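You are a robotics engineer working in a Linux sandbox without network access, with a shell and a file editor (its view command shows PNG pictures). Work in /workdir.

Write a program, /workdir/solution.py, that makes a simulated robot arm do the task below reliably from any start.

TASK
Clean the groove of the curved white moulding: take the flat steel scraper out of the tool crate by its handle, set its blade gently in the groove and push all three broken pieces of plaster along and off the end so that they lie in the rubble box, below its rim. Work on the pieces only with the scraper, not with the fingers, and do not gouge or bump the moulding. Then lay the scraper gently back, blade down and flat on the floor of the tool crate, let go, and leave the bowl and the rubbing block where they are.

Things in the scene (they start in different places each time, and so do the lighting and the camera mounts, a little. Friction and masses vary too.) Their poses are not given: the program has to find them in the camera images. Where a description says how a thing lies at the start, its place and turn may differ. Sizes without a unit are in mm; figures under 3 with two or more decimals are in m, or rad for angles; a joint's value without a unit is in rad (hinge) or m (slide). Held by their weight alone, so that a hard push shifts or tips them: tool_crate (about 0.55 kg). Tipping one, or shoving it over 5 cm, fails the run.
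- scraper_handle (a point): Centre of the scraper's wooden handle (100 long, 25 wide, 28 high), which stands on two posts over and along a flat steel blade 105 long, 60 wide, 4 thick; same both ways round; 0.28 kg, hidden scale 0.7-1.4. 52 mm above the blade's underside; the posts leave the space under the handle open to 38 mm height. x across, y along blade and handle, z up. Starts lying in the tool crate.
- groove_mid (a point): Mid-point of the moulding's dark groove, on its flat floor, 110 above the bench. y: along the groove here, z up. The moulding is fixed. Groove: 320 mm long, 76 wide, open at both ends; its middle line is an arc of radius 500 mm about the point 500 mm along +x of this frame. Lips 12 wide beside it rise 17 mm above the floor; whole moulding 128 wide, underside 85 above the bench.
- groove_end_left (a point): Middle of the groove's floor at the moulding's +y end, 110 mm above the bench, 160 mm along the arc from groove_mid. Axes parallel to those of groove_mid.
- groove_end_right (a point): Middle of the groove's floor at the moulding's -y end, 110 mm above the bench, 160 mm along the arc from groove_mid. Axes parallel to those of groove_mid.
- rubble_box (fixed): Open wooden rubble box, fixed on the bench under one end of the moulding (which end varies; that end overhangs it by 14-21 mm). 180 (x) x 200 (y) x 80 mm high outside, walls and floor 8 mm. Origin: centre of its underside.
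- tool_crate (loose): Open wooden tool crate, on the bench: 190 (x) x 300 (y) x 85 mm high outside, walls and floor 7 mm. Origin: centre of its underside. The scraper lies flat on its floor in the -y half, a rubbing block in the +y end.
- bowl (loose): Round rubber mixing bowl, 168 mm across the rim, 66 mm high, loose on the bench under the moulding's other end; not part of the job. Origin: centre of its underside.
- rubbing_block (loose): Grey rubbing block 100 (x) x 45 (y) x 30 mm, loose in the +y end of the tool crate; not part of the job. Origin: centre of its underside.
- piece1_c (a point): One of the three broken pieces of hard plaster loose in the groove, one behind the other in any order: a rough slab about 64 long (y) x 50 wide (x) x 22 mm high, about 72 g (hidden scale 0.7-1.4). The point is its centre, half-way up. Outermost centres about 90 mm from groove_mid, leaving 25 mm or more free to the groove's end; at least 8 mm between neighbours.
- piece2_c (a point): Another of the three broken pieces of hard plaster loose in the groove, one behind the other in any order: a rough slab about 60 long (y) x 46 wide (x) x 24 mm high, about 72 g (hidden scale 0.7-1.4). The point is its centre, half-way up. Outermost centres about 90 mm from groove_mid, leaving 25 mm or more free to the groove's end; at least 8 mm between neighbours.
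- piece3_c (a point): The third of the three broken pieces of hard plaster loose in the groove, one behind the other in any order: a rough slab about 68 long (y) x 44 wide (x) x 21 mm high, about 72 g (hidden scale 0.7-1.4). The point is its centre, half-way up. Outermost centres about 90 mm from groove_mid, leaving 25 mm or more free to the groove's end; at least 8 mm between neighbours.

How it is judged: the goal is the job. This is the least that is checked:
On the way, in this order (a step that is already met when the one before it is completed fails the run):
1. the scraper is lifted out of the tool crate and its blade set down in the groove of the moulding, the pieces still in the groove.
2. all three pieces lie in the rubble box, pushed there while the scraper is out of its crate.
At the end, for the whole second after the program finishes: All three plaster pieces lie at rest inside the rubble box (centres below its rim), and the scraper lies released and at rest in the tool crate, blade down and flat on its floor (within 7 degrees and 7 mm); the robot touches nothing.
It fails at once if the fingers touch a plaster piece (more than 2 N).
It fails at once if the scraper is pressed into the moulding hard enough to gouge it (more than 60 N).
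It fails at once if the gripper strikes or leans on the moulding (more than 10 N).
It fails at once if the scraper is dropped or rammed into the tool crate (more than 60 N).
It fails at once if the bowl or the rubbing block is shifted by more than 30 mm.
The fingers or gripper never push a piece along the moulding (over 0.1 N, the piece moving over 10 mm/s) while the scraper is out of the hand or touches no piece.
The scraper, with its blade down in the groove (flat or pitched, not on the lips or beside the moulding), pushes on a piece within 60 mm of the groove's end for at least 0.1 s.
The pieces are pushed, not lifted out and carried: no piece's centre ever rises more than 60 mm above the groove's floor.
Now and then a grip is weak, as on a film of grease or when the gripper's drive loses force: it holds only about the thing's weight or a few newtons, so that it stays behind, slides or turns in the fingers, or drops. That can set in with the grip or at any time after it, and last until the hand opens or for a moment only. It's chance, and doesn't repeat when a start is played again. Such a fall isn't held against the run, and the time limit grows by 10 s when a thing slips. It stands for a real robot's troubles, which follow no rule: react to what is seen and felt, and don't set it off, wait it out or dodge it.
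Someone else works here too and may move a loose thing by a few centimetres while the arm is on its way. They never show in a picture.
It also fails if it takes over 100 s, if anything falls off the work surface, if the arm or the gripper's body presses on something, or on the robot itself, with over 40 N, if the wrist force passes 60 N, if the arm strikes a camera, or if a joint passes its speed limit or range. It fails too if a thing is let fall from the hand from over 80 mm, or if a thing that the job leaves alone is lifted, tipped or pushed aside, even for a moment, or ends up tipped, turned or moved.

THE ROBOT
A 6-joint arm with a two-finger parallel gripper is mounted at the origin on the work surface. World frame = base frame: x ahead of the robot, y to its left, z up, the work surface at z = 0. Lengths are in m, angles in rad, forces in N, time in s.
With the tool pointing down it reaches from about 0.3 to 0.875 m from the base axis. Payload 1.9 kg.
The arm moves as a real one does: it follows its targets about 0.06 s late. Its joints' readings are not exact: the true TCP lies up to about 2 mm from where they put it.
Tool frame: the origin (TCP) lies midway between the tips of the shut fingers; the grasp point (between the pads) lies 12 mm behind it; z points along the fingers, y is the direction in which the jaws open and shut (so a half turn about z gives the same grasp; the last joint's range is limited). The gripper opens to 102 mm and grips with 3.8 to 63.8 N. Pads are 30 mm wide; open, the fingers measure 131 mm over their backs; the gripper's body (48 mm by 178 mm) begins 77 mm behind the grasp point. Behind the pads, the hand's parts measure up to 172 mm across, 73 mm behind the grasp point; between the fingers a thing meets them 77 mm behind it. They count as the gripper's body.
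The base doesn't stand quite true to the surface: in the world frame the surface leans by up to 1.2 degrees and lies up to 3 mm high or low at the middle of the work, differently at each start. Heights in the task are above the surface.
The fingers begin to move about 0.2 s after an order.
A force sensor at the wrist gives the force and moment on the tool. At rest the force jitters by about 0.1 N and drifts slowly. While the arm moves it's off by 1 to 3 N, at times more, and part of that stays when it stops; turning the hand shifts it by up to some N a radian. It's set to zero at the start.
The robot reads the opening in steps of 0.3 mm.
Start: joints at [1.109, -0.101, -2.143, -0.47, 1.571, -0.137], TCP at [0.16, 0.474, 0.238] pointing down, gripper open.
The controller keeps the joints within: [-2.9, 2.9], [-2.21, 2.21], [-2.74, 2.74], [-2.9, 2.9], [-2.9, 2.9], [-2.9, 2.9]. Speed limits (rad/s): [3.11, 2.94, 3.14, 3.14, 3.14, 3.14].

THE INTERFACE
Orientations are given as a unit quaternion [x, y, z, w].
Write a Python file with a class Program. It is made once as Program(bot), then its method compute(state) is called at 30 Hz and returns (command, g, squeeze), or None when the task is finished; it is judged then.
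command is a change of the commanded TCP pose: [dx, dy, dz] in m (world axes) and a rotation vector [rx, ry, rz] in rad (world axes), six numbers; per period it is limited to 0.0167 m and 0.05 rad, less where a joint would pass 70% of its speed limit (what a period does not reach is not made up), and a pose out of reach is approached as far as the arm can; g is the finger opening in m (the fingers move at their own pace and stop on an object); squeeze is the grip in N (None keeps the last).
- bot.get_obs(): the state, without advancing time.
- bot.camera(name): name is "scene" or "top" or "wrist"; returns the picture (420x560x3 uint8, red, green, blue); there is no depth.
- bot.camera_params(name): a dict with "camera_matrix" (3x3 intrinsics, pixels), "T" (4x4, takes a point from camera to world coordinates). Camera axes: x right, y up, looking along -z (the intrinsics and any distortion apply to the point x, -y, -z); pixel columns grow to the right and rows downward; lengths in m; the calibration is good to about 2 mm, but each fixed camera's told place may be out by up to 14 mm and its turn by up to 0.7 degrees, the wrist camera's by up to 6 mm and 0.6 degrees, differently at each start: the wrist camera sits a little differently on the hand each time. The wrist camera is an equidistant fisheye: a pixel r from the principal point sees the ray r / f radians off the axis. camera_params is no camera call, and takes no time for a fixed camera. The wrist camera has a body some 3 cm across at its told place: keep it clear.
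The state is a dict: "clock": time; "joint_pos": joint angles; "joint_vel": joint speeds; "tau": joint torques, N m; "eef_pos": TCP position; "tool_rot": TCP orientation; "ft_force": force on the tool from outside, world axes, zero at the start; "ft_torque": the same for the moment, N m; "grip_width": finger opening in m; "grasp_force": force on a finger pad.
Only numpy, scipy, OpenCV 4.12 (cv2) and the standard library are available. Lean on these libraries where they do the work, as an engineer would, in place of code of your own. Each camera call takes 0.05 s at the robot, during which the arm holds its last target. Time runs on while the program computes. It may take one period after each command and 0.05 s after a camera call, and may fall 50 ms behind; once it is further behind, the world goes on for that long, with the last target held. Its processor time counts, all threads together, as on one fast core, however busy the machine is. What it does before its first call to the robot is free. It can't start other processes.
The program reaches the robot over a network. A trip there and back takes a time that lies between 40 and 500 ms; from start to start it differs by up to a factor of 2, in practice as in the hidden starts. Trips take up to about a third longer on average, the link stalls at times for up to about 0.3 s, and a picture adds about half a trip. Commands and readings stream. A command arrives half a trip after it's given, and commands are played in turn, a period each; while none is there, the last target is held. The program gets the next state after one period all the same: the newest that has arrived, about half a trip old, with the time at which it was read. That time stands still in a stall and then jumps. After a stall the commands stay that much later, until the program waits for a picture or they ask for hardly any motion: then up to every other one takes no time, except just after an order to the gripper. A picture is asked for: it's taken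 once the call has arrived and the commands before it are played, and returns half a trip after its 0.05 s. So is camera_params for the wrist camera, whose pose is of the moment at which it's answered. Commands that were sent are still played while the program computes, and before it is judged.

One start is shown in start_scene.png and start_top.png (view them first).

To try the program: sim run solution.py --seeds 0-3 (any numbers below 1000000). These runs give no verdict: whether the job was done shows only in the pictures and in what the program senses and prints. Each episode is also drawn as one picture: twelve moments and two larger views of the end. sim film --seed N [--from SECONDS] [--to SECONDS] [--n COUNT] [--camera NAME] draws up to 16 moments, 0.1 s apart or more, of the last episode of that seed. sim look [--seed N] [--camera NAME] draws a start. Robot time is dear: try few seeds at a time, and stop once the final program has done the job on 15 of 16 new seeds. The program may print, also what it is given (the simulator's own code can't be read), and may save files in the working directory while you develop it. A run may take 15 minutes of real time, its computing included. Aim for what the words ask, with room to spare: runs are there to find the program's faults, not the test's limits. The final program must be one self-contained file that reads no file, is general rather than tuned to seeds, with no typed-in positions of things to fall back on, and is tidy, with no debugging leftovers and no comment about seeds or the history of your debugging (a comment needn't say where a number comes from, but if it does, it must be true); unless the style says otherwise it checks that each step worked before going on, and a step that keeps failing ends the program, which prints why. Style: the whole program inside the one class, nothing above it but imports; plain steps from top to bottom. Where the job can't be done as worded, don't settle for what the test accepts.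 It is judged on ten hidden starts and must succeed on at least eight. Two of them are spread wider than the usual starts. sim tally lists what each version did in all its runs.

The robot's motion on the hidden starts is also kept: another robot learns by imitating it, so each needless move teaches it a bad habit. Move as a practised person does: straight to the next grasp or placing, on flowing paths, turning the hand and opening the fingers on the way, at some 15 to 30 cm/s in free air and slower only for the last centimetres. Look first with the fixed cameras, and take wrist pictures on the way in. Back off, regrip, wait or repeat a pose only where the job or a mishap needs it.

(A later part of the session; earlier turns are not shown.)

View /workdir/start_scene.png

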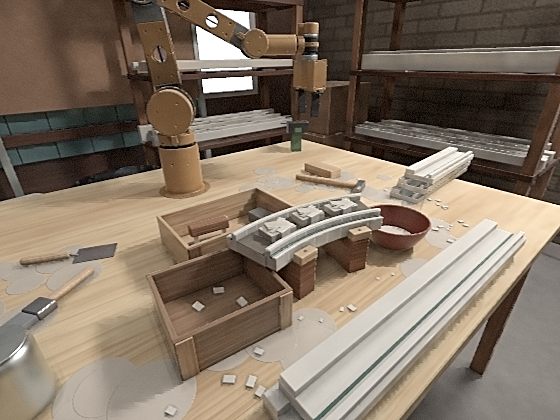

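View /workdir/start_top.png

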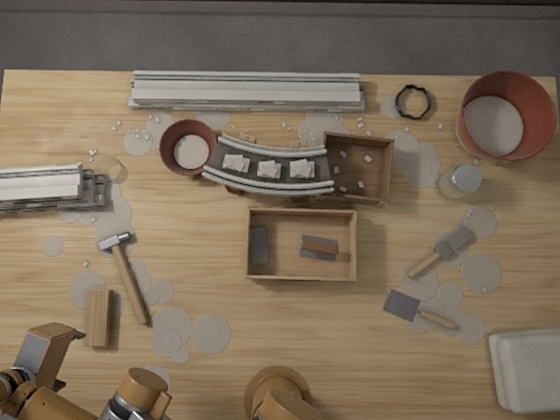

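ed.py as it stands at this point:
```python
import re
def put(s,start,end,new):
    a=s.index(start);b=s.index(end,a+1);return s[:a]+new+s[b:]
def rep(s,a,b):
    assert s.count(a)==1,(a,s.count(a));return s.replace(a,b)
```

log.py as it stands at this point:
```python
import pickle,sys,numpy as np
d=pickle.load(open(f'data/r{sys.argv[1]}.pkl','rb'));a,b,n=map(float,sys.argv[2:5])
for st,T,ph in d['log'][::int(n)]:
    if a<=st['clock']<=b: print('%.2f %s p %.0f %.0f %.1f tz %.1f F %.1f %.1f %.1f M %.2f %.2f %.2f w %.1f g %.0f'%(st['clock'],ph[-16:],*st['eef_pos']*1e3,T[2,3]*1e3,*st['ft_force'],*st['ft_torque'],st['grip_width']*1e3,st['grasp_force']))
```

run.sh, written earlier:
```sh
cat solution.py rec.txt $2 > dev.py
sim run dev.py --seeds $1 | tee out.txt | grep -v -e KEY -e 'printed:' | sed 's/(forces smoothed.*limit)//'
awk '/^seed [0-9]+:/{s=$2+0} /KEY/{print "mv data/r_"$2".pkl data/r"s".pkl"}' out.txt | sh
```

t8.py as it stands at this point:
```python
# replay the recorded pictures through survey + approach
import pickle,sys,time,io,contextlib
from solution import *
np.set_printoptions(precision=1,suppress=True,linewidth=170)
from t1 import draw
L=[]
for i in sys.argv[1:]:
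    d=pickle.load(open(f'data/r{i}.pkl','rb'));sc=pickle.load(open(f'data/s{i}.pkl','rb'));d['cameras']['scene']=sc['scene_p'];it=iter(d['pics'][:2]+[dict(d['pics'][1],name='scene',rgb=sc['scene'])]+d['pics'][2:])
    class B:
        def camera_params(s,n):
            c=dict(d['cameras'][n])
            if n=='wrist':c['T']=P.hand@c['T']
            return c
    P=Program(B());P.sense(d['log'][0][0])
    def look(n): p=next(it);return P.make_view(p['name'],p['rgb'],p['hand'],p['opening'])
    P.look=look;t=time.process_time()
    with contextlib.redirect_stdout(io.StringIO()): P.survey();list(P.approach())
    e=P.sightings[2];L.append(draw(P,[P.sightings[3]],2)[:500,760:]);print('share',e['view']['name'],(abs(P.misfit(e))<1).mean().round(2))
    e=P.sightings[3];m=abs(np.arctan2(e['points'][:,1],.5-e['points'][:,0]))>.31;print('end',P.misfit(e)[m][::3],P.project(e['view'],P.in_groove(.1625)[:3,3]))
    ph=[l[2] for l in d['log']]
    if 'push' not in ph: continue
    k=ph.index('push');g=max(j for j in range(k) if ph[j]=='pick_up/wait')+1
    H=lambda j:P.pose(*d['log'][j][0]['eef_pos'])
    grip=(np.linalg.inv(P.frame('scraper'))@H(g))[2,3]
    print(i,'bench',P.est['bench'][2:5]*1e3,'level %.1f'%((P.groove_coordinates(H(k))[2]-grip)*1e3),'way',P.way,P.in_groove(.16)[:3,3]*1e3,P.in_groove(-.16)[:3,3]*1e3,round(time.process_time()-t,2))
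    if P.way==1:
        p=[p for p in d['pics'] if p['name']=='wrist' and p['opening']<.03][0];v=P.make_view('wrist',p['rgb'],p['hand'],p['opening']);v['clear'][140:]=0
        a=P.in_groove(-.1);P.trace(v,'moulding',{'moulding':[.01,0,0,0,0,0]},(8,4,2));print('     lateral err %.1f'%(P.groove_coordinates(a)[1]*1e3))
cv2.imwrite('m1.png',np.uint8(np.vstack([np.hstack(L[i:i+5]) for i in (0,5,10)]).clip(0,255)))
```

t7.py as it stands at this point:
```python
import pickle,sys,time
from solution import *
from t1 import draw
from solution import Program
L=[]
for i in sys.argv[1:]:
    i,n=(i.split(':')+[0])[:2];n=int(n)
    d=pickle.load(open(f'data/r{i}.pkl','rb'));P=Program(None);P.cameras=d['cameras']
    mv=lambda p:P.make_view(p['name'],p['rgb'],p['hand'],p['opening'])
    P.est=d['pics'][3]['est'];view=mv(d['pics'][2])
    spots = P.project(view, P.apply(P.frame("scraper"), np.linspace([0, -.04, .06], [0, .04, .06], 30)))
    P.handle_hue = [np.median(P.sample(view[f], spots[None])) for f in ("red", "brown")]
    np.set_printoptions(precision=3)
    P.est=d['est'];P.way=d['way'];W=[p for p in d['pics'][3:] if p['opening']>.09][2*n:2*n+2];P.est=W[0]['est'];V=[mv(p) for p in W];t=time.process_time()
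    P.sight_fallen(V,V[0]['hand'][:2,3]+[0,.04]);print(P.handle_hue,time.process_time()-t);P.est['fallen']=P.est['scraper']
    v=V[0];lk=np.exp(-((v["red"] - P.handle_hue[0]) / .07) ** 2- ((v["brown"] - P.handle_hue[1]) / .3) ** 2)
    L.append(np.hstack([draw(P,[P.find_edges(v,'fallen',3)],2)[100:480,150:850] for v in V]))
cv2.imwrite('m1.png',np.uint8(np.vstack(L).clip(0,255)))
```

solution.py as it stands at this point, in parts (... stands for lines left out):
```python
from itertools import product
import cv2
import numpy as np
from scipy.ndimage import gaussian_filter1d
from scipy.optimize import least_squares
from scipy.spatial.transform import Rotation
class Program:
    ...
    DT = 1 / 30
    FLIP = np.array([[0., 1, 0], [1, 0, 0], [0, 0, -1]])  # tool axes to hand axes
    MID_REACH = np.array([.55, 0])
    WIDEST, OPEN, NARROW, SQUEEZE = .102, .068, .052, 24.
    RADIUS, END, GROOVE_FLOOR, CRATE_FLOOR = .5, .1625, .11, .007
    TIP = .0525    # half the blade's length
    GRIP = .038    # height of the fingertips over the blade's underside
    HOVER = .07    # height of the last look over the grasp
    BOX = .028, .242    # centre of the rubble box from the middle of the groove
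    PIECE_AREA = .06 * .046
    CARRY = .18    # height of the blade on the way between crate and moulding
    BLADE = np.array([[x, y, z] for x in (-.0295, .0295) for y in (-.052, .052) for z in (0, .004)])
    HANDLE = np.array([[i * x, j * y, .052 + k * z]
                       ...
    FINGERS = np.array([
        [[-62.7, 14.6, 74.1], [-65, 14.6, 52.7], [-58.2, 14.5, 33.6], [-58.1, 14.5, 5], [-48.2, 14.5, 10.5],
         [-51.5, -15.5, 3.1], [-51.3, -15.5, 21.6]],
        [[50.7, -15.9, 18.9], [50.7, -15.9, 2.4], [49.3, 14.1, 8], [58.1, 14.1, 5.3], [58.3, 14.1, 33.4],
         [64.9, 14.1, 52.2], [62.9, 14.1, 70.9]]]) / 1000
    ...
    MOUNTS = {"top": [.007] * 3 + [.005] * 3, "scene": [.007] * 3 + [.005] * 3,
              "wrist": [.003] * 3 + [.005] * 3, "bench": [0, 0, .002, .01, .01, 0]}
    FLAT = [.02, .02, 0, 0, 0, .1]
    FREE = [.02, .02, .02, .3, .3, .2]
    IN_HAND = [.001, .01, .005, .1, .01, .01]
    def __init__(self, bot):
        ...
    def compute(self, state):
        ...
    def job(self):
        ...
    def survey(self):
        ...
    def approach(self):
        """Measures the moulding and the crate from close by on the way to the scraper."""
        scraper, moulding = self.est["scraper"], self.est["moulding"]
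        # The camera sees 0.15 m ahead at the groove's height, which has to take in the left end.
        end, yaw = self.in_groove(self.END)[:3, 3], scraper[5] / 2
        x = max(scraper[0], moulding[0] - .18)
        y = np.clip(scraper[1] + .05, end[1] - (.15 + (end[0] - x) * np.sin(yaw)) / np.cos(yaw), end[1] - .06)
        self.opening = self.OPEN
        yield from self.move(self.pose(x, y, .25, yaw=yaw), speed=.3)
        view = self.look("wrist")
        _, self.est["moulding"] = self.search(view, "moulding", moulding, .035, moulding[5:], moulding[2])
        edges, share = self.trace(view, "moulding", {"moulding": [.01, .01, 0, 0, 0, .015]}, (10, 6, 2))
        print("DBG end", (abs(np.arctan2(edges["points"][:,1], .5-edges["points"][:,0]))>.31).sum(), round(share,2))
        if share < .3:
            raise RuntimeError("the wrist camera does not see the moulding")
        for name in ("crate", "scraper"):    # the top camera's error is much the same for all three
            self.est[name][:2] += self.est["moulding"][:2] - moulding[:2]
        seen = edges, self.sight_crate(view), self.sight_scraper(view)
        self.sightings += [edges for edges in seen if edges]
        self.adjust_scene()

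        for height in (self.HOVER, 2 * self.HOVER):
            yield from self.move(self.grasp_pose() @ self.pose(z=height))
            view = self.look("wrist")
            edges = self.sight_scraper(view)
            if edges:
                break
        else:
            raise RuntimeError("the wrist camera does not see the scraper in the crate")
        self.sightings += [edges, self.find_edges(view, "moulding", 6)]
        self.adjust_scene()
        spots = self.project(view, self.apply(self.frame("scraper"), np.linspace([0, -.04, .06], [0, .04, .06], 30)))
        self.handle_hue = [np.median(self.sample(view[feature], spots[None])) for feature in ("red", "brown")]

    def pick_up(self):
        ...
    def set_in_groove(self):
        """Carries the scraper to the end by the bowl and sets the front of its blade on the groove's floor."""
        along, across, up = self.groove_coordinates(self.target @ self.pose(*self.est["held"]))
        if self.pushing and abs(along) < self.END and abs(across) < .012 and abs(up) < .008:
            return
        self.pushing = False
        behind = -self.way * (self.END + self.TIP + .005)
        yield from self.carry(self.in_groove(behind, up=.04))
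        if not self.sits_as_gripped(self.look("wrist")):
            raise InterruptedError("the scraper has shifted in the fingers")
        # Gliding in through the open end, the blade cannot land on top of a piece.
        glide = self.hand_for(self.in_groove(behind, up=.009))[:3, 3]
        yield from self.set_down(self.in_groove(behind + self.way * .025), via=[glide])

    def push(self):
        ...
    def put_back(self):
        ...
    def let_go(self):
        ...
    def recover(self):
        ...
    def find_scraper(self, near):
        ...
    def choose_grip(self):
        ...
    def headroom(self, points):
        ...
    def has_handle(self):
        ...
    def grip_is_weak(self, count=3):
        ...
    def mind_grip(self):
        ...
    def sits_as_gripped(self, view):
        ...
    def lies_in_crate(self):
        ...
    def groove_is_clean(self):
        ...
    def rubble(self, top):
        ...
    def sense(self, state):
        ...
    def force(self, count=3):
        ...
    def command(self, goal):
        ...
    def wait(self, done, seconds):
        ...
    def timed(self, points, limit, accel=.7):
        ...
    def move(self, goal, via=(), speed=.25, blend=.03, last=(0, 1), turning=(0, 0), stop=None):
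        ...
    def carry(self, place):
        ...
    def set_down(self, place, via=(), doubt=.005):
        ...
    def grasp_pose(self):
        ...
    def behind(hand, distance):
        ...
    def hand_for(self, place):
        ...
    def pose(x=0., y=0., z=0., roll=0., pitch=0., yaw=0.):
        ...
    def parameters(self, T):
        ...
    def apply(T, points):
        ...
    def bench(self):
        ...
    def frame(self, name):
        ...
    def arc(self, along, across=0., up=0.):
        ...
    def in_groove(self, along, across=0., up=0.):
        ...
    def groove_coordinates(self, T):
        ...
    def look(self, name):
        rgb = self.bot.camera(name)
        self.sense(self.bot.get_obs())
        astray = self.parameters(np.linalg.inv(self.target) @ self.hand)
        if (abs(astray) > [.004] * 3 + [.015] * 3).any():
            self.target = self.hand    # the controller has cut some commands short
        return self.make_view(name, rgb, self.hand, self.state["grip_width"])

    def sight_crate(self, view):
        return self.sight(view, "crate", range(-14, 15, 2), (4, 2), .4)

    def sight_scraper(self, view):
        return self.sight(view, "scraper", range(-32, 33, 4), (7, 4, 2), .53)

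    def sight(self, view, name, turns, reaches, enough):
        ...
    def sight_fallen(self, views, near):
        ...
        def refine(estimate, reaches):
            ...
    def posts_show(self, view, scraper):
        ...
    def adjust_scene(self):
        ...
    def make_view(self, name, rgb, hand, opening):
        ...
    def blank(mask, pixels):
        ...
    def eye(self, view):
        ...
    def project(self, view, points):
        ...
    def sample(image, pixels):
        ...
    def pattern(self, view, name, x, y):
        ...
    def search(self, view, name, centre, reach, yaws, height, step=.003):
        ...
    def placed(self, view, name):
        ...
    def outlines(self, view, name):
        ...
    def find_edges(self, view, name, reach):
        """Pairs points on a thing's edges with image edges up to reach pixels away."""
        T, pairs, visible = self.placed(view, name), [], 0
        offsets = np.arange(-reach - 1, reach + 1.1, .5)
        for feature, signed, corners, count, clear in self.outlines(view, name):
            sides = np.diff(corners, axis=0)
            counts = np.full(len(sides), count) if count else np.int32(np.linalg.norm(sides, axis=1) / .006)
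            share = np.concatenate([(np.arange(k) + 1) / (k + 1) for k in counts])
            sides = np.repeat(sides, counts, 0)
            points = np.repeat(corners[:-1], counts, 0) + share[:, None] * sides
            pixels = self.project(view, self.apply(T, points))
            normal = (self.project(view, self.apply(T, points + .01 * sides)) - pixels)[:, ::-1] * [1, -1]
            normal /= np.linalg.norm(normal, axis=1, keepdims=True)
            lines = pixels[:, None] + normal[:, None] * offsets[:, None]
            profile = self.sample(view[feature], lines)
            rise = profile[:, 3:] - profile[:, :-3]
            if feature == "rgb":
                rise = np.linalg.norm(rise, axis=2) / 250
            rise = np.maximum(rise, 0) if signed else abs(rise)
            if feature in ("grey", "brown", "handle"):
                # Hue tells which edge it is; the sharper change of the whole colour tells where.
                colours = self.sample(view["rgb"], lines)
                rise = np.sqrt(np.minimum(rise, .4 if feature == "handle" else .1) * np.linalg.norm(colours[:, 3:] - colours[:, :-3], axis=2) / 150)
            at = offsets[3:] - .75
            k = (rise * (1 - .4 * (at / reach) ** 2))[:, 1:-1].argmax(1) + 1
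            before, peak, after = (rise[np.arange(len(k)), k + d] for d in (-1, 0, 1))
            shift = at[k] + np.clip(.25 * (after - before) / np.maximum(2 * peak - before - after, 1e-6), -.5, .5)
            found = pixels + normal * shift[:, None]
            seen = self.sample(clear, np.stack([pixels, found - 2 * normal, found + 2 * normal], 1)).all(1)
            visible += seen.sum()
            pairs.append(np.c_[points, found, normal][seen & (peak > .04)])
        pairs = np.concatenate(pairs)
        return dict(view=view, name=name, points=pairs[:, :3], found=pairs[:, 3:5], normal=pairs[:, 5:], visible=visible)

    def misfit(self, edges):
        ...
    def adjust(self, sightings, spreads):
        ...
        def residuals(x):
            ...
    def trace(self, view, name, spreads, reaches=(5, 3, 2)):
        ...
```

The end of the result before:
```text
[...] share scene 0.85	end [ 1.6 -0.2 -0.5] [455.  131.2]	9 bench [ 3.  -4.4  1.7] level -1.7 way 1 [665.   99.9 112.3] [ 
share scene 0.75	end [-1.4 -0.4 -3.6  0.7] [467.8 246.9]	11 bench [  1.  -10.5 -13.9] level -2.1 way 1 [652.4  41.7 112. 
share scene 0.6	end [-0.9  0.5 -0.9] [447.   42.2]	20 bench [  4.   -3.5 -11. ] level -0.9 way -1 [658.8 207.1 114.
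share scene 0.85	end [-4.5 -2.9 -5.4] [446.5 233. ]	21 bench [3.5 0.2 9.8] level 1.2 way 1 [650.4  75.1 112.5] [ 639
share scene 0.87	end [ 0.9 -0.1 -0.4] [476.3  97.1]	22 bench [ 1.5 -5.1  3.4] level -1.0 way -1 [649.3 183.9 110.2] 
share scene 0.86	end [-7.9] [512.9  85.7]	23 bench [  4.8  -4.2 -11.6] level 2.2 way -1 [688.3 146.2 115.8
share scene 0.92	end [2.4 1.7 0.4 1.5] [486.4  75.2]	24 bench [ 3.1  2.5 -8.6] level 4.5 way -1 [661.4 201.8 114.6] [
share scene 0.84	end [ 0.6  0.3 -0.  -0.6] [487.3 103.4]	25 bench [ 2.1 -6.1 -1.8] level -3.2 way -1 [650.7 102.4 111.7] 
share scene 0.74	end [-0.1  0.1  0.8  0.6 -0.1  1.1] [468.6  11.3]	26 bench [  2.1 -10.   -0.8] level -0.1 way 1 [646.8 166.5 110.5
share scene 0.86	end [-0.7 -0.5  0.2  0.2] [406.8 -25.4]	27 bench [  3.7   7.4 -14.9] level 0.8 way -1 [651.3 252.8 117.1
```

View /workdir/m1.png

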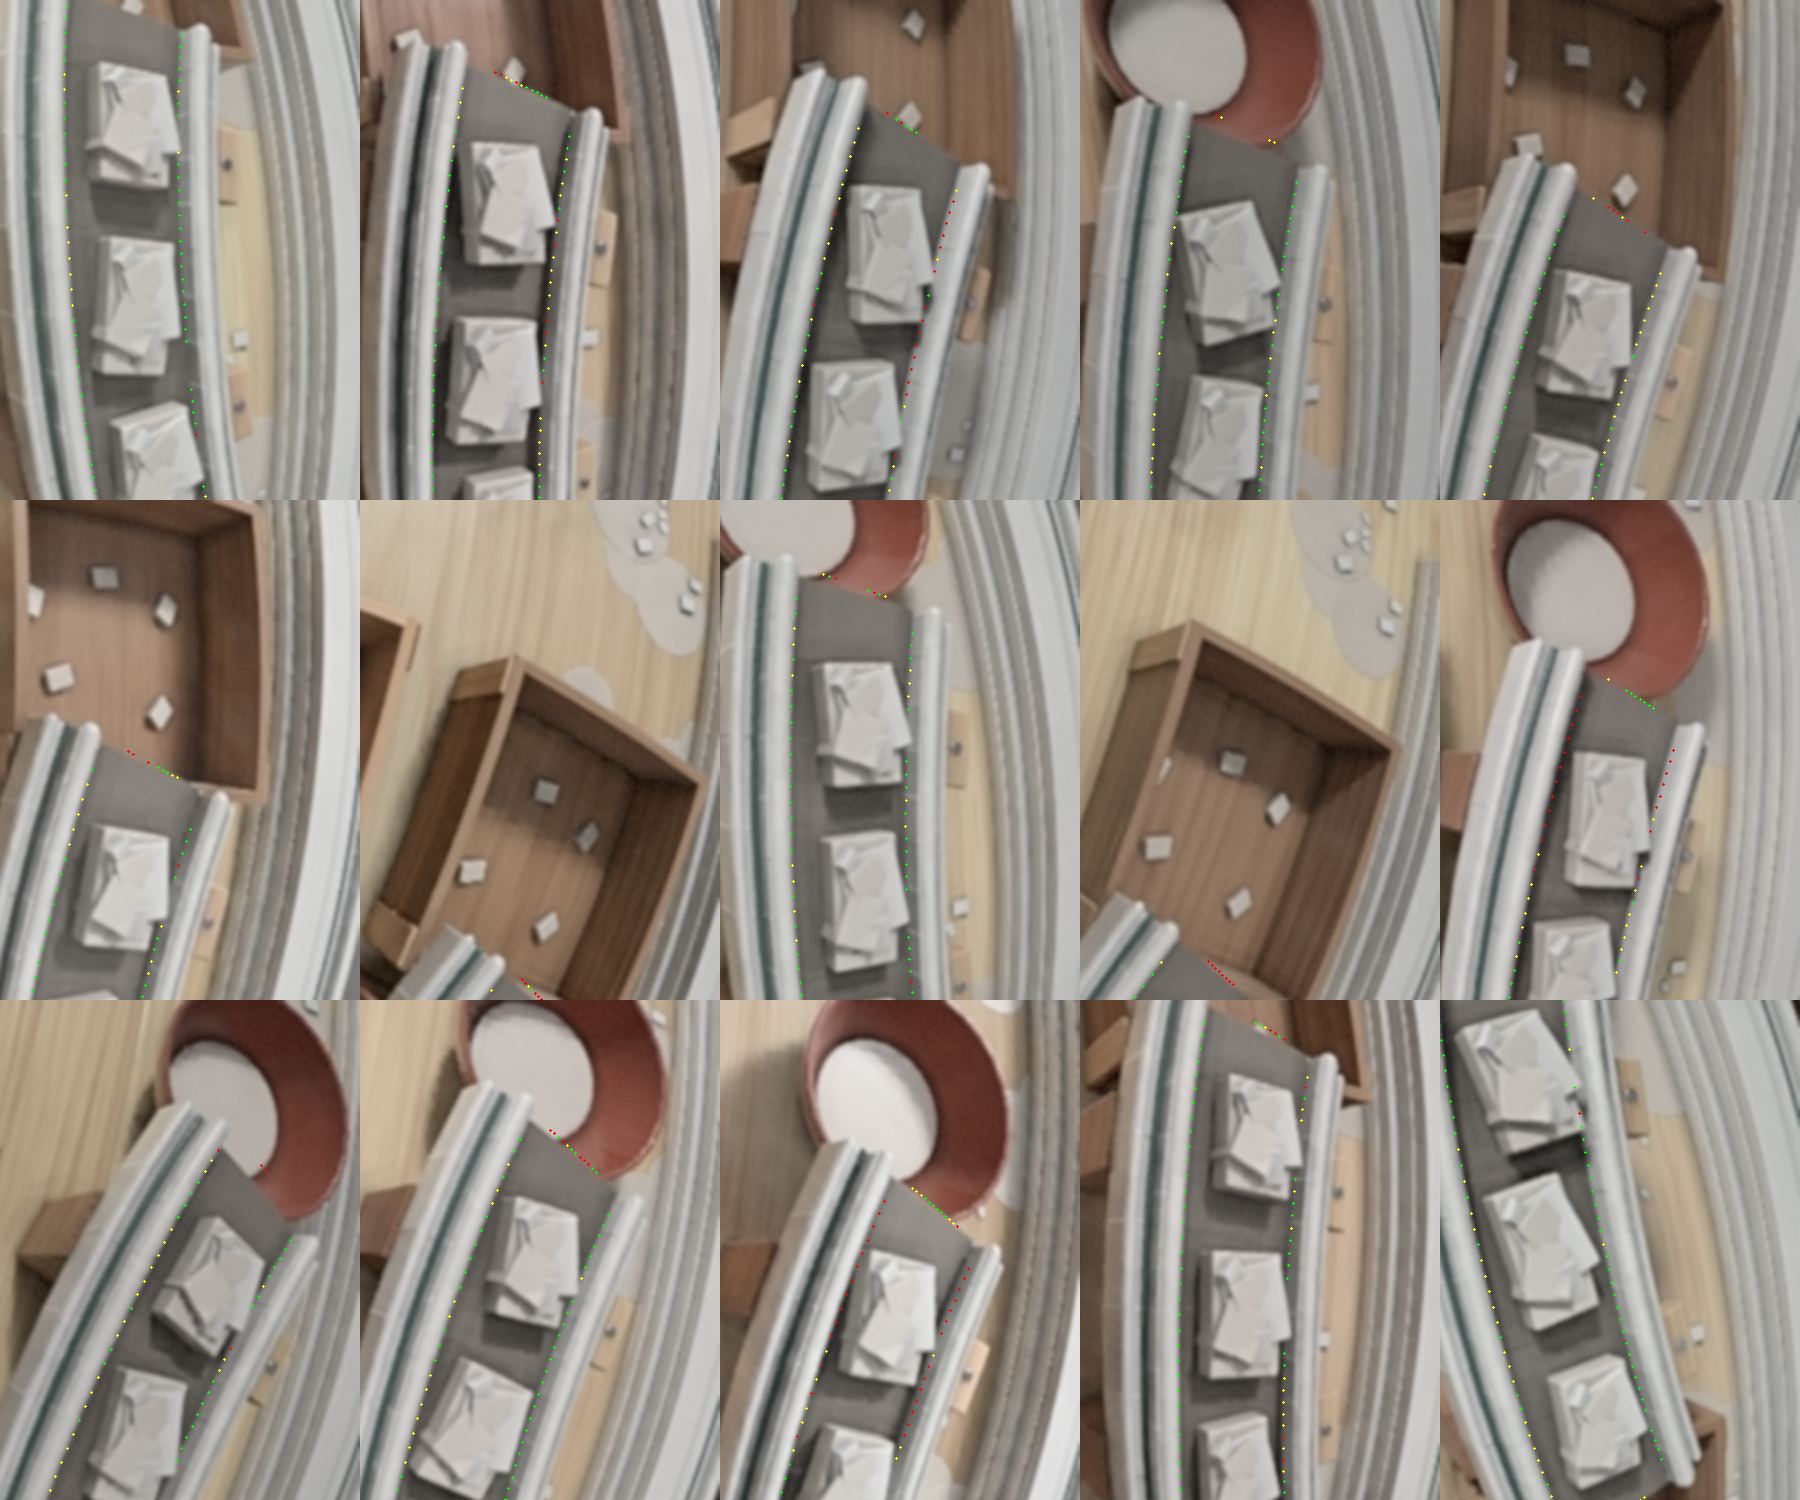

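```bash
cd /workdir; python3 - <<'E'
from ed import *
s=open('solution.py').read()
s=put(s,'        edges, share = self.trace(view, "moulding", {"moulding": [.01','        if share < .3','''        spread = {"moulding": [.01, .01, 0, 0, 0, .015]}
        self.trace(view, "moulding", spread, (7, 3))
        self.slide_to_end(view)
        edges, share = self.trace(view, "moulding", spread, (3, 2))
''')
s=rep(s,'''    def sight_crate(''','''    def slide_to_end(self, view):
        """Slides the moulding's estimate along its arc to where the colour changes across its whole left end."""
        shift, across = np.mgrid[-.034:.034:.001, -.062:.063:.002]
        lip = abs(across) > .038
        pixels = self.project(view, self.apply(self.frame("moulding"), self.arc(self.END + shift, across, .01 * lip)))
        colour, clear = self.sample(view["rgb"], pixels), self.sample(view["clear"], pixels)
        change = np.minimum(np.linalg.norm(colour[4:] - colour[:-4], axis=2), 30) * clear[4:] * clear[:-4]
        along = shift[2 + change.sum(1).argmax(), 0]
        print("DBG end", round(along * 1e3), change.mean(1).max().round(1), np.median(change.mean(1)).round(1))
        self.est["moulding"] = self.parameters(np.linalg.inv(self.bench()) @ self.in_groove(along))

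    def sight_crate(''')
s=rep(s,'''        edges, share = self.trace(view, "moulding", spread, (3, 2))
''','''        edges, share = self.trace(view, "moulding", {"moulding": [.003, .001, 0, 0, 0, .003]}, (3, 2))
''')
s=rep(s,'''        spread = {"moulding": [.01, .01, 0, 0, 0, .015]}
        self.trace(view, "moulding", spread, (7, 3))''','''        self.trace(view, "moulding", {"moulding": [.01, .005, 0, 0, 0, .015]}, (7, 3))''')
s=rep(s,'np.linalg.norm(rise, axis=2) / 250','np.linalg.norm(rise, axis=2) / (250 if name == "fallen" else 120)')
open('solution.py','w').write(s)
E
export OMP_NUM_THREADS=1; S="4 5 6 7 8 9 11 20 21 22 23 24 25 26 27"
f(){ python3 t8.py $S > o.txt; echo "$1 level: $(grep -o 'level [-0-9.]*' o.txt | cut -c7- | xargs) | lat: $(grep -o 'err .*' o.txt | cut -c5- | xargs)"; }
f scene;  grep -v lateral o.txt | cut -c1-64 | paste - - -
```

```text
scene level: 2.0 -1.5 -3.5 2.2 -0.8 -1.4 -2.5 -0.8 1.8 -1.0 3.7 4.5 -3.2 0.2 1.1 | lat: 1.7 -0.6 2.4 0.9 0.4 0.1 5.1 -1.5
share scene 0.88	end [0.  0.5 0.5 0.8] [441.5   3.9]	4 bench [  3.9 -11.3   8. ] level 2.0 way 1 [647.9 197.6 110.9] 
share scene 0.88	end [ 2.  -0.6  0.7 -0.1] [459.1  41.5]	5 bench [1.8 7.6 0.1] level -1.5 way 1 [668.4 146.1 112.9] [ 651
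share scene 0.82	end [ 1.  -0.9  0.5  0.4] [476.4  65.1]	6 bench [ 3.7 -1.   1.7] level -3.5 way 1 [660.7  32.5 113.5] [ 
share scene 0.87	end [2.2 1.4 1.  0.4] [461.5  69.7]	7 bench [ 4.5  4.6 -8.9] level 2.2 way -1 [670.4 158.9 116.3] [ 
share scene 0.77	end [ 1.5 -1.4 -0.  -1.4] [470.  106.3]	8 bench [ 3.4  2.7 -1.1] level -0.8 way 1 [645.2 164.7 113.9] [ 
share scene 0.84	end [ 0.6  0.4  0.2 -1.7] [454.8 132.5]	9 bench [ 2.9 -4.5  3.1] level -1.4 way 1 [665.1  98.6 112.1] [ 
share scene 0.75	end [ 1.  -0.7  1.7  1. ] [467.  247.9]	11 bench [  1.2 -11.1 -14.8] level -2.5 way 1 [651.7  40.6 112.3
share scene 0.6	end [ 0.1  1.1  1.1 -0.4] [446.9  45.1]	20 bench [  4.1  -4.5 -11.1] level -0.8 way -1 [658.1 204.2 114.
share scene 0.83	end [ 1.2 -1.7 -2.8  0.2] [445.7 233.3]	21 bench [3.5 3.  8.6] level 1.8 way 1 [649.2  74.6 112.8] [ 642
share scene 0.88	end [ 0.6 -0.  -0.1 -0.4] [476.3  97.1]	22 bench [ 1.5 -5.1  3.4] level -1.0 way -1 [649.3 183.8 110.2] 
share scene 0.86	end [2.3 1.7 1.  0.1] [509.5  92.3]	23 bench [  4.   -9.  -10.5] level 3.7 way -1 [687.  137.7 114.2
share scene 0.92	end [2.2 1.5 0.3 1.4] [486.4  75.3]	24 bench [ 3.1  2.3 -9. ] level 4.5 way -1 [661.3 201.7 114.6] [
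share scene 0.84	end [ 0.5  0.2 -0.3 -0.6] [487.3 103.4]	25 bench [ 2.  -6.2 -1.9] level -3.2 way -1 [650.7 102.4 111.6] 
share scene 0.72	end [ 0.1  0.3 -3.7 -3.2  2.1  3.   2.4  2.3] [468.4  12.1]	26 bench [  1.8 -10.    0.4] level 0.2 way 1 [646.8 165.9 110.1]
share scene 0.73	end [0.5 0.9 4.4 2.3 2.4 0.3] [409.4   3.1]	27 bench [  3.5   7.3 -13.6] level 1.1 way -1 [641.4 221.2 116.3
```

```bash
cd /workdir; cp t8.py t8b.py; python3 - <<'E'
t=open('t8.py').read()
t=t.replace("    ph=[l","""    p=[p for p in d['pics'] if p['name']=='wrist' and p['opening']<.03][0];v=P.make_view('wrist',p['rgb'],p['hand'],p['opening'])
    P.blank(v["clear"],P.project(v,P.apply(P.placed(v,"held"),np.r_[P.BLADE,P.HANDLE])));e=P.find_edges(v,'moulding',8);P.sightings.append(e)
    with contextlib.redirect_stdout(io.StringIO()):P.adjust_scene()
    print('n',len(e['points']))
    ph=[l""")
open('t8b.py','w').write(t)
E
export OMP_NUM_THREADS=1; python3 t8b.py 4 5 6 7 8 9 11 20 21 22 23 24 25 26 > o.txt; echo "level: $(grep -o 'level [-0-9.]*' o.txt | cut -c7- | xargs) | lat: $(grep -o 'err .*' o.txt | cut -c5- | xargs)"; grep '^n' o.txt | xargs
```

```text
level: 1.0 -1.1 -3.1 2.2 -1.0 -1.3 -2.9 -0.5 2.5 -1.3 3.6 4.5 -2.0 0.7 | lat: 0.1 -0.3 0.4 0.1 0.1 0.1 0.3 -0.4
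n 30 n 34 n 31 n 2 n 32 n 38 n 36 n 3 n 26 n 3 n 2 n 1 n 4 n 39
Traceback (most recent call last):
  File "/workdir/t8b.py", line 33, in <module>
    cv2.imwrite('m1.png',np.uint8(np.vstack([np.hstack(L[i:i+5]) for i in (0,5,10)]).clip(0,255)))
                                  ~~~~~~~~~^^^^^^^^^^^^^^^^^^^^^^^^^^^^^^^^^^^^^^^^^
ValueError: all the input array dimensions except for the concatenation axis must match exactly, but along dimension 1, the array at index 0 has size 1800 and the array at index 2 has size 1440
```

```bash
cd /workdir; python3 - <<'E'
from ed import *
s=open('solution.py').read()
s=rep(s,'up=.009','up=.011')
s=rep(s,'via=[glide])','via=[glide], doubt=.006)')
open('solution.py','w').write(s)
E
sh run.sh 30-37 | grep -v -e drawn -e bench -e held
cat > sm.py <<'E'
import pickle,sys,numpy as np,cv2
from scipy.ndimage import median_filter as mf
np.set_printoptions(precision=0,suppress=True,linewidth=170)
for i in sys.argv[1:]:
    d=pickle.load(open(f'data/r{i}.pkl','rb'));F=mf(np.array([l[0]['ft_force'] for l in d['log'] if l[2]=='push']),(7,1));q=np.array([l[0]['joint_pos'] for l in d['log']])
    print(i,'maxlat %.1f'%abs(F[25:,0]).max(),'z',F[20::10,2],'q6 %.2f q3 %.2f'%(q[:,5].min(),q[:,2].min()),'r %.2f'%max(np.hypot(*l[0]['eef_pos'][:2]) for l in d['log']))
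E
python3 sm.py 20 21 22 23 24 25 26 27 30 31 32 33 34 35 36 37
```

```text
seed 30: ran (27.52 s, 0.78 s of it while the program computed)
  peaks : {'wrist_N': 13.51, 'joint_speed': 0.36}
    DBG scene 0.8
    DBG end 0 27.2 9.3
    DBG crate 0.25 0.49 45 [ -2.  -12.3  14.2]
    DBG scraper 0.7 0.89 83 [-1.5  0.9 12.9]
    DBG scraper 0.64 0.76 86 [ 2.4 -0.9 -0.7]
    DBG level 0.5
    DBG crate 0.28 0.68 50 [-2.7 10.6 -3.5]
    DBG level -0.0
    DBG scraper 0.63 0.92 86 [-2.8 -0.4  3.5]
    DBG groove 0 rubble 6624
    Done: the groove is clean and the scraper is back in its crate.
seed 31: ran (26.81 s, 0.79 s of it while the program computed)
  peaks : {'wrist_N': 11.39, 'joint_speed': 0.37}
    DBG scene 0.88
    DBG end -2 20.9 6.3
    DBG crate 0.13 0.89 28 [ -1.2  -5.8 -33.2]
    DBG scraper 0.48 1.0 73 [ -0.4  -2.8 -22.5]
    DBG scraper 0.49 0.95 86 [0.1 1.2 0.6]
    DBG level 2.6
    DBG crate 0.27 1.0 47 [-1.1  1.   4.1]
    DBG level 0.1
    DBG scraper 0.5 0.95 85 [-2.5 -0.3 -6.5]
    DBG groove 0 rubble 6651
    Done: the groove is clean and the scraper is back in its crate.
seed 32: ran (28.92 s, 0.78 s of it while the program computed)
  peaks : {'wrist_N': 18.94, 'joint_speed': 0.37}
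    DBG scene 0.79
    DBG end 0 21.1 6.9
    DBG crate 0.14 1.0 33 [ -2.5  -4.2 -24.1]
    DBG scraper 0.37 0.79 70 [-0.4 -2.3 22.3]
    DBG scraper 0.5 0.84 86 [ 2.3 -0.6  0.9]
    DBG level -0.5
    DBG crate 0.25 0.94 49 [-2.2  0.   1.2]
    DBG level 0.1
    DBG scraper 0.49 0.93 85 [-2.7  2.4  1.9]
    DBG groove 0 rubble 7101
    Done: the groove is clean and the scraper is back in its crate.
seed 33: ran (27.6 s, 0.78 s of it while the program computed)
  peaks : {'wrist_N': 11.45, 'joint_speed': 0.37}
    DBG scene 0.77
    DBG end -28 18.8 7.1
    DBG crate 0.19 0.68 31 [  1.6 -14.2  -7.2]
    DBG scraper 0.45 0.93 70 [ 2.  -0.5 36.4]
    DBG scraper 0.6 0.9 82 [ 2.4 -0.4 -4.7]
    DBG level -0.5
    DBG crate 0.27 0.96 45 [-2.4  3.7 -0. ]
    DBG level 0.2
    DBG scraper 0.58 0.81 84 [-2.3  1.9 -4.7]
    DBG groove 0 rubble 3636
    Done: the groove is clean and the scraper is back in its crate.
seed 34: ran (28.52 s, 0.76 s of it while the program computed)
  peaks : {'wrist_N': 16.5, 'joint_speed': 0.37}
    DBG scene 0.88
    DBG end 2 19.2 5.7
    DBG crate 0.21 0.83 42 [-4.7  2.1 10.3]
    DBG scraper 0.45 0.93 70 [  0.1   1.5 -18.4]
    DBG scraper 0.56 1.0 85 [0.6 0.5 7.4]
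    DBG level 0.3
    DBG crate 0.25 0.71 49 [ -0.2 -12.4  -0.7]
    DBG level 0.1
    DBG scraper 0.53 0.81 85 [-2.3  0.5 11.4]
    DBG groove 0 rubble 5787
    Done: the groove is clean and the scraper is back in its crate.
seed 35: ran (33.2 s, 0.8 s of it while the program computed)
  peaks : {'wrist_N': 14.67, 'joint_speed': 0.38}
    DBG scene 0.77
    DBG end 0 23.8 8.2
    DBG crate 0.28 0.95 56 [ 0.6 -2.4  9.4]
    DBG scraper 0.44 0.86 71 [  0.9  -1.3 -13. ]
    DBG scraper 0.57 0.9 86 [ 2.2  1.5 -4.5]
    Mishap: the grip has gone weak
    Mishap: the scraper has left the fingers
    DBG scraper 0.6 0.93 85 [-2.1  0.7 -3.7]
    DBG level -2.7
    DBG crate 0.27 0.92 50 [-1.  -0.5 -1.5]
    DBG level 0.3
    DBG scraper 0.56 0.89 85 [-2.9 -0.5 -3.3]
    DBG groove 0 rubble 6336
    Done: the groove is clean and the scraper is back in its crate.
seed 36: ran (26.17 s, 0.75 s of it while the program computed)
  peaks : {'wrist_N': 11.75, 'joint_speed': 0.36}
    DBG scene 0.8
    DBG end 0 21.9 7.2
    DBG crate 0.24 0.91 43 [ 0.3 -6.7 -2.7]
    DBG scraper 0.71 0.86 80 [-0.6 -2.1 38.1]
    DBG scraper 0.68 0.88 86 [  2.6  -0.3 -14.2]
    DBG level 2.3
    DBG crate 0.28 1.0 45 [-1.3 -0.6 -1.1]
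    DBG level 0.1
    DBG scraper 0.65 0.88 85 [-2.2 -0.2 -5.7]
    DBG groove 0 rubble 6669
    Done: the groove is clean and the scraper is back in its crate.
seed 37: ran (26.15 s, 0.79 s of it while the program computed)
  peaks : {'wrist_N': 11.29, 'joint_speed': 0.37}
    DBG scene 0.57
    DBG end -4 23.2 5.9
    DBG crate 0.14 1.0 20 [-1.7 -1.8 11.4]
    DBG scraper 0.29 1.0 38 [ 0.1 -1.   5.7]
    DBG scraper 0.6 0.95 85 [-0.4  2.  -0.8]
    DBG level 2.3
    DBG crate 0.26 0.86 44 [ -1.8 -14.3  -2.4]
    DBG level -0.0
    DBG scraper 0.59 0.92 85 [-2.4  0.6 -2.9]
    DBG groove 0 rubble 5715
    Done: the groove is clean and the scraper is back in its crate.
8 run
20 maxlat 0.9 z [ 0. -4. -3. -2. -1.  0.  1.  1. -1. -1. -0.] q6 -2.01 q3 -2.54 r 0.73
21 maxlat 2.0 z [-2. -3. -3. -3. -3. -2. -3. -3. -3. -2. -3.] q6 -2.49 q3 -2.55 r 0.72
22 maxlat 1.2 z [-1. -3. -2. -2. -2. -2. -1. -1. -3. -3. -3.] q6 -2.00 q3 -2.55 r 0.72
23 maxlat 1.0 z [-4. -3. -3. -1. -1.  0.  1.  2. -1. -1.  2.] q6 -2.13 q3 -2.46 r 0.75
24 maxlat 1.0 z [-2. -3. -3. -4. -3. -3. -3. -4. -3. -4. -4.] q6 -2.03 q3 -2.49 r 0.73
25 maxlat 0.6 z [-3. -3. -3. -3. -3. -3. -1. -2. -2. -2.  0.] q6 -2.15 q3 -2.55 r 0.69
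26 maxlat 1.2 z [-3. -1.  2.  3.  1.  0. -0. -2. -3. -4. -4.] q6 -2.44 q3 -2.51 r 0.72
27 maxlat 1.1 z [-2. -3. -3. -2. -2. -3. -2. -3. -2. -3. -2.] q6 -1.91 q3 -2.56 r 0.74
30 maxlat 1.4 z [-3. -4. -3. -4. -4. -4. -4. -4. -4. -4. -3.] q6 -2.12 q3 -2.52 r 0.70
31 maxlat 1.5 z [-2. -2. -1. -2. -2. -2. -2. -2. -2. -1.  0.] q6 -1.99 q3 -2.57 r 0.74
32 maxlat 1.2 z [-1. -3. -2. -3. -3. -3. -1. -0. -3. -2. -2.] q6 -2.45 q3 -2.54 r 0.72
33 maxlat 1.5 z [-3. -4. -4. -3. -4. -3. -3. -4. -3. -4. -3.] q6 -2.22 q3 -2.54 r 0.70
34 maxlat 1.0 z [-2. -4. -4. -3. -3. -3. -3. -3. -4. -4. -4.] q6 -2.00 q3 -2.57 r 0.74
35 maxlat 1.2 z [-2. -3. -3. -2. -3. -3. -3. -2. -3. -3. -2.] q6 -2.47 q3 -2.56 r 0.75
36 maxlat 1.0 z [-2. -4. -4. -4. -4. -3. -4. -3. -4. -3. -3.] q6 -2.49 q3 -2.51 r 0.72
37 maxlat 0.9 z [-3. -3. -2. -2. -3. -4. -1. -3. -2. -2.  1.] q6 -2.14 q3 -2.54 r 0.69
```

```bash
cd /workdir; cat > ov.py <<'E'
import pickle,sys
from solution import *
R=[]
for i in sys.argv[1:]:
    d=pickle.load(open(f'data/r{i}.pkl','rb'));P=Program(None);P.cameras=d['cameras'];ps=d['pics'];L=[]
    for k in (3,5,-3):
        p=ps[k];P.est=ps[max(k+1,5) if k>0 else k+1]['est'];v=P.make_view(p['name'],p['rgb'],p['hand'],p['opening']);im=p['rgb'][:340,:,::-1].copy()
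        for n in('crate','moulding'):
            for f,sg,c,cnt,cl in P.outlines(v,n):
                pts=np.concatenate([np.linspace(a,b,cnt*2 if cnt>1 else 1) for a,b in zip(c,c[1:])])
                for u in P.project(v,P.apply(P.frame(n),pts)):cv2.circle(im,tuple(np.int32(u.round())),0,(0,255,0),-1)
        L.append(im)
    L.append(cv2.resize(ps[-1]['rgb'][105:275,130:430,::-1],None,fx=2,fy=2,interpolation=cv2.INTER_CUBIC));R.append(np.hstack(L))
cv2.imwrite('m1.png',np.vstack(R))
E
python3 ov.py 30 33 34 37; python3 log.py 35 7.5 11 3
```

View /workdir/m1.png

```text
7.53 pick_up/wait p 420 76 53.9 tz 47.6 F -0.1 -0.4 -1.1 M -0.00 -0.01 0.00 w 68.2 g 0
7.62 pick_up/wait p 419 76 48.2 tz 47.6 F -0.2 -0.6 -1.4 M -0.00 -0.00 0.00 w 68.2 g 0
7.72 pick_up/wait p 419 76 46.8 tz 47.6 F 0.6 -0.2 -0.2 M -0.00 0.00 -0.00 w 68.2 g 0
7.82 pick_up/wait p 419 77 48.1 tz 47.6 F 0.0 -0.1 0.6 M 0.01 -0.01 0.00 w 68.2 g 0
7.92 pick_up/wait p 420 77 48.8 tz 47.6 F 0.2 0.2 0.0 M -0.01 -0.01 -0.01 w 67.5 g 0
8.03 pick_up/wait p 420 77 48.7 tz 47.6 F -0.0 0.2 -0.3 M -0.00 0.01 -0.00 w 47.1 g 0
8.12 roove/carry/move p 419 77 48.7 tz 47.6 F -0.0 -0.0 1.8 M -0.00 0.10 0.01 w 24.9 g 24
8.22 roove/carry/move p 420 77 48.7 tz 49.0 F -0.6 -0.1 3.7 M -0.02 0.31 0.00 w 24.9 g 24
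8.32 roove/carry/move p 419 77 48.6 tz 54.8 F -0.3 0.4 0.8 M 0.04 0.13 -0.00 w 24.9 g 16
8.43 _in_groove/carry p 419 77 48.4 tz 65.2 F 0.7 -0.0 0.8 M -0.01 -0.08 0.01 w 24.9 g 11
8.53 _in_groove/carry p 419 77 48.3 tz 68.9 F 0.8 0.2 0.7 M 0.01 -0.10 -0.00 w 24.9 g 11
8.62 _back/carry/move p 418 77 49.5 tz 69.7 F -0.0 -0.3 -2.7 M -0.02 -0.13 -0.00 w 24.9 g 11
8.72 _back/carry/move p 416 77 57.3 tz 70.8 F 0.2 0.1 -1.5 M -0.01 -0.04 -0.00 w 24.9 g 11
8.82 _back/carry/move p 419 77 68.4 tz 76.7 F -1.3 -0.2 -0.2 M 0.01 0.07 0.00 w 24.9 g 11
8.92 _back/carry/move p 420 77 72.1 tz 89.5 F 0.8 -0.2 1.3 M -0.02 -0.17 -0.00 w 24.6 g 11
9.03 _back/carry/move p 419 77 70.4 tz 109.2 F 0.7 -0.4 1.6 M -0.01 -0.17 -0.00 w 24.9 g 11
9.12 _back/carry/move p 417 77 70.2 tz 133.4 F 0.2 0.4 -1.9 M -0.00 -0.08 -0.00 w 24.9 g 11
9.22 r/put_back/carry p 416 77 78.2 tz 155.3 F -0.2 0.5 -0.7 M -0.02 -0.02 -0.00 w 10.0 g 0
9.32 r/put_back/carry p 416 77 94.6 tz 162.6 F 0.5 -0.7 -1.4 M -0.00 0.00 0.00 w 1.0 g 0
9.43 over/let_go/wait p 417 77 118.3 tz 164.2 F -1.5 0.0 -0.3 M 0.00 0.00 0.00 w 0.3 g 0
9.53 over/let_go/wait p 418 77 145.6 tz 164.2 F -0.8 0.9 0.4 M 0.00 0.03 0.00 w 0.3 g 0
9.62 over/let_go/wait p 422 77 165.8 tz 164.2 F -0.8 -0.4 2.3 M 0.00 -0.03 -0.01 w 0.3 g 0
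9.72 over/let_go/wait p 420 77 167.2 tz 164.2 F 0.1 0.1 -0.3 M -0.01 0.02 0.00 w 0.3 g 0
9.82 over/let_go/wait p 419 77 163.5 tz 164.2 F -0.5 -0.1 -0.5 M -0.01 0.00 -0.00 w 0.3 g 0
9.93 over/let_go/wait p 418 77 162.5 tz 164.2 F -0.2 -0.1 -0.2 M -0.01 0.01 0.01 w 5.2 g 0
10.02 over/let_go/wait p 418 77 162.7 tz 164.2 F -0.1 -0.0 -0.2 M -0.00 0.01 0.00 w 28.4 g 0
10.12 over/let_go/move p 419 77 163.4 tz 164.2 F -0.1 0.0 -0.0 M 0.00 0.00 0.00 w 58.8 g 0
10.22 over/let_go/move p 419 77 163.9 tz 164.2 F -0.1 -0.1 0.1 M 0.00 0.01 0.00 w 66.8 g 0
10.32 over/let_go/move p 419 77 164.2 tz 164.2 F 0.0 -0.2 0.2 M -0.00 -0.00 -0.00 w 67.8 g 0
10.92 pick_up/move p 417 77 164.8 tz 164.0 F -0.0 0.1 -0.0 M -0.01 0.01 0.01 w 68.2 g 0
```

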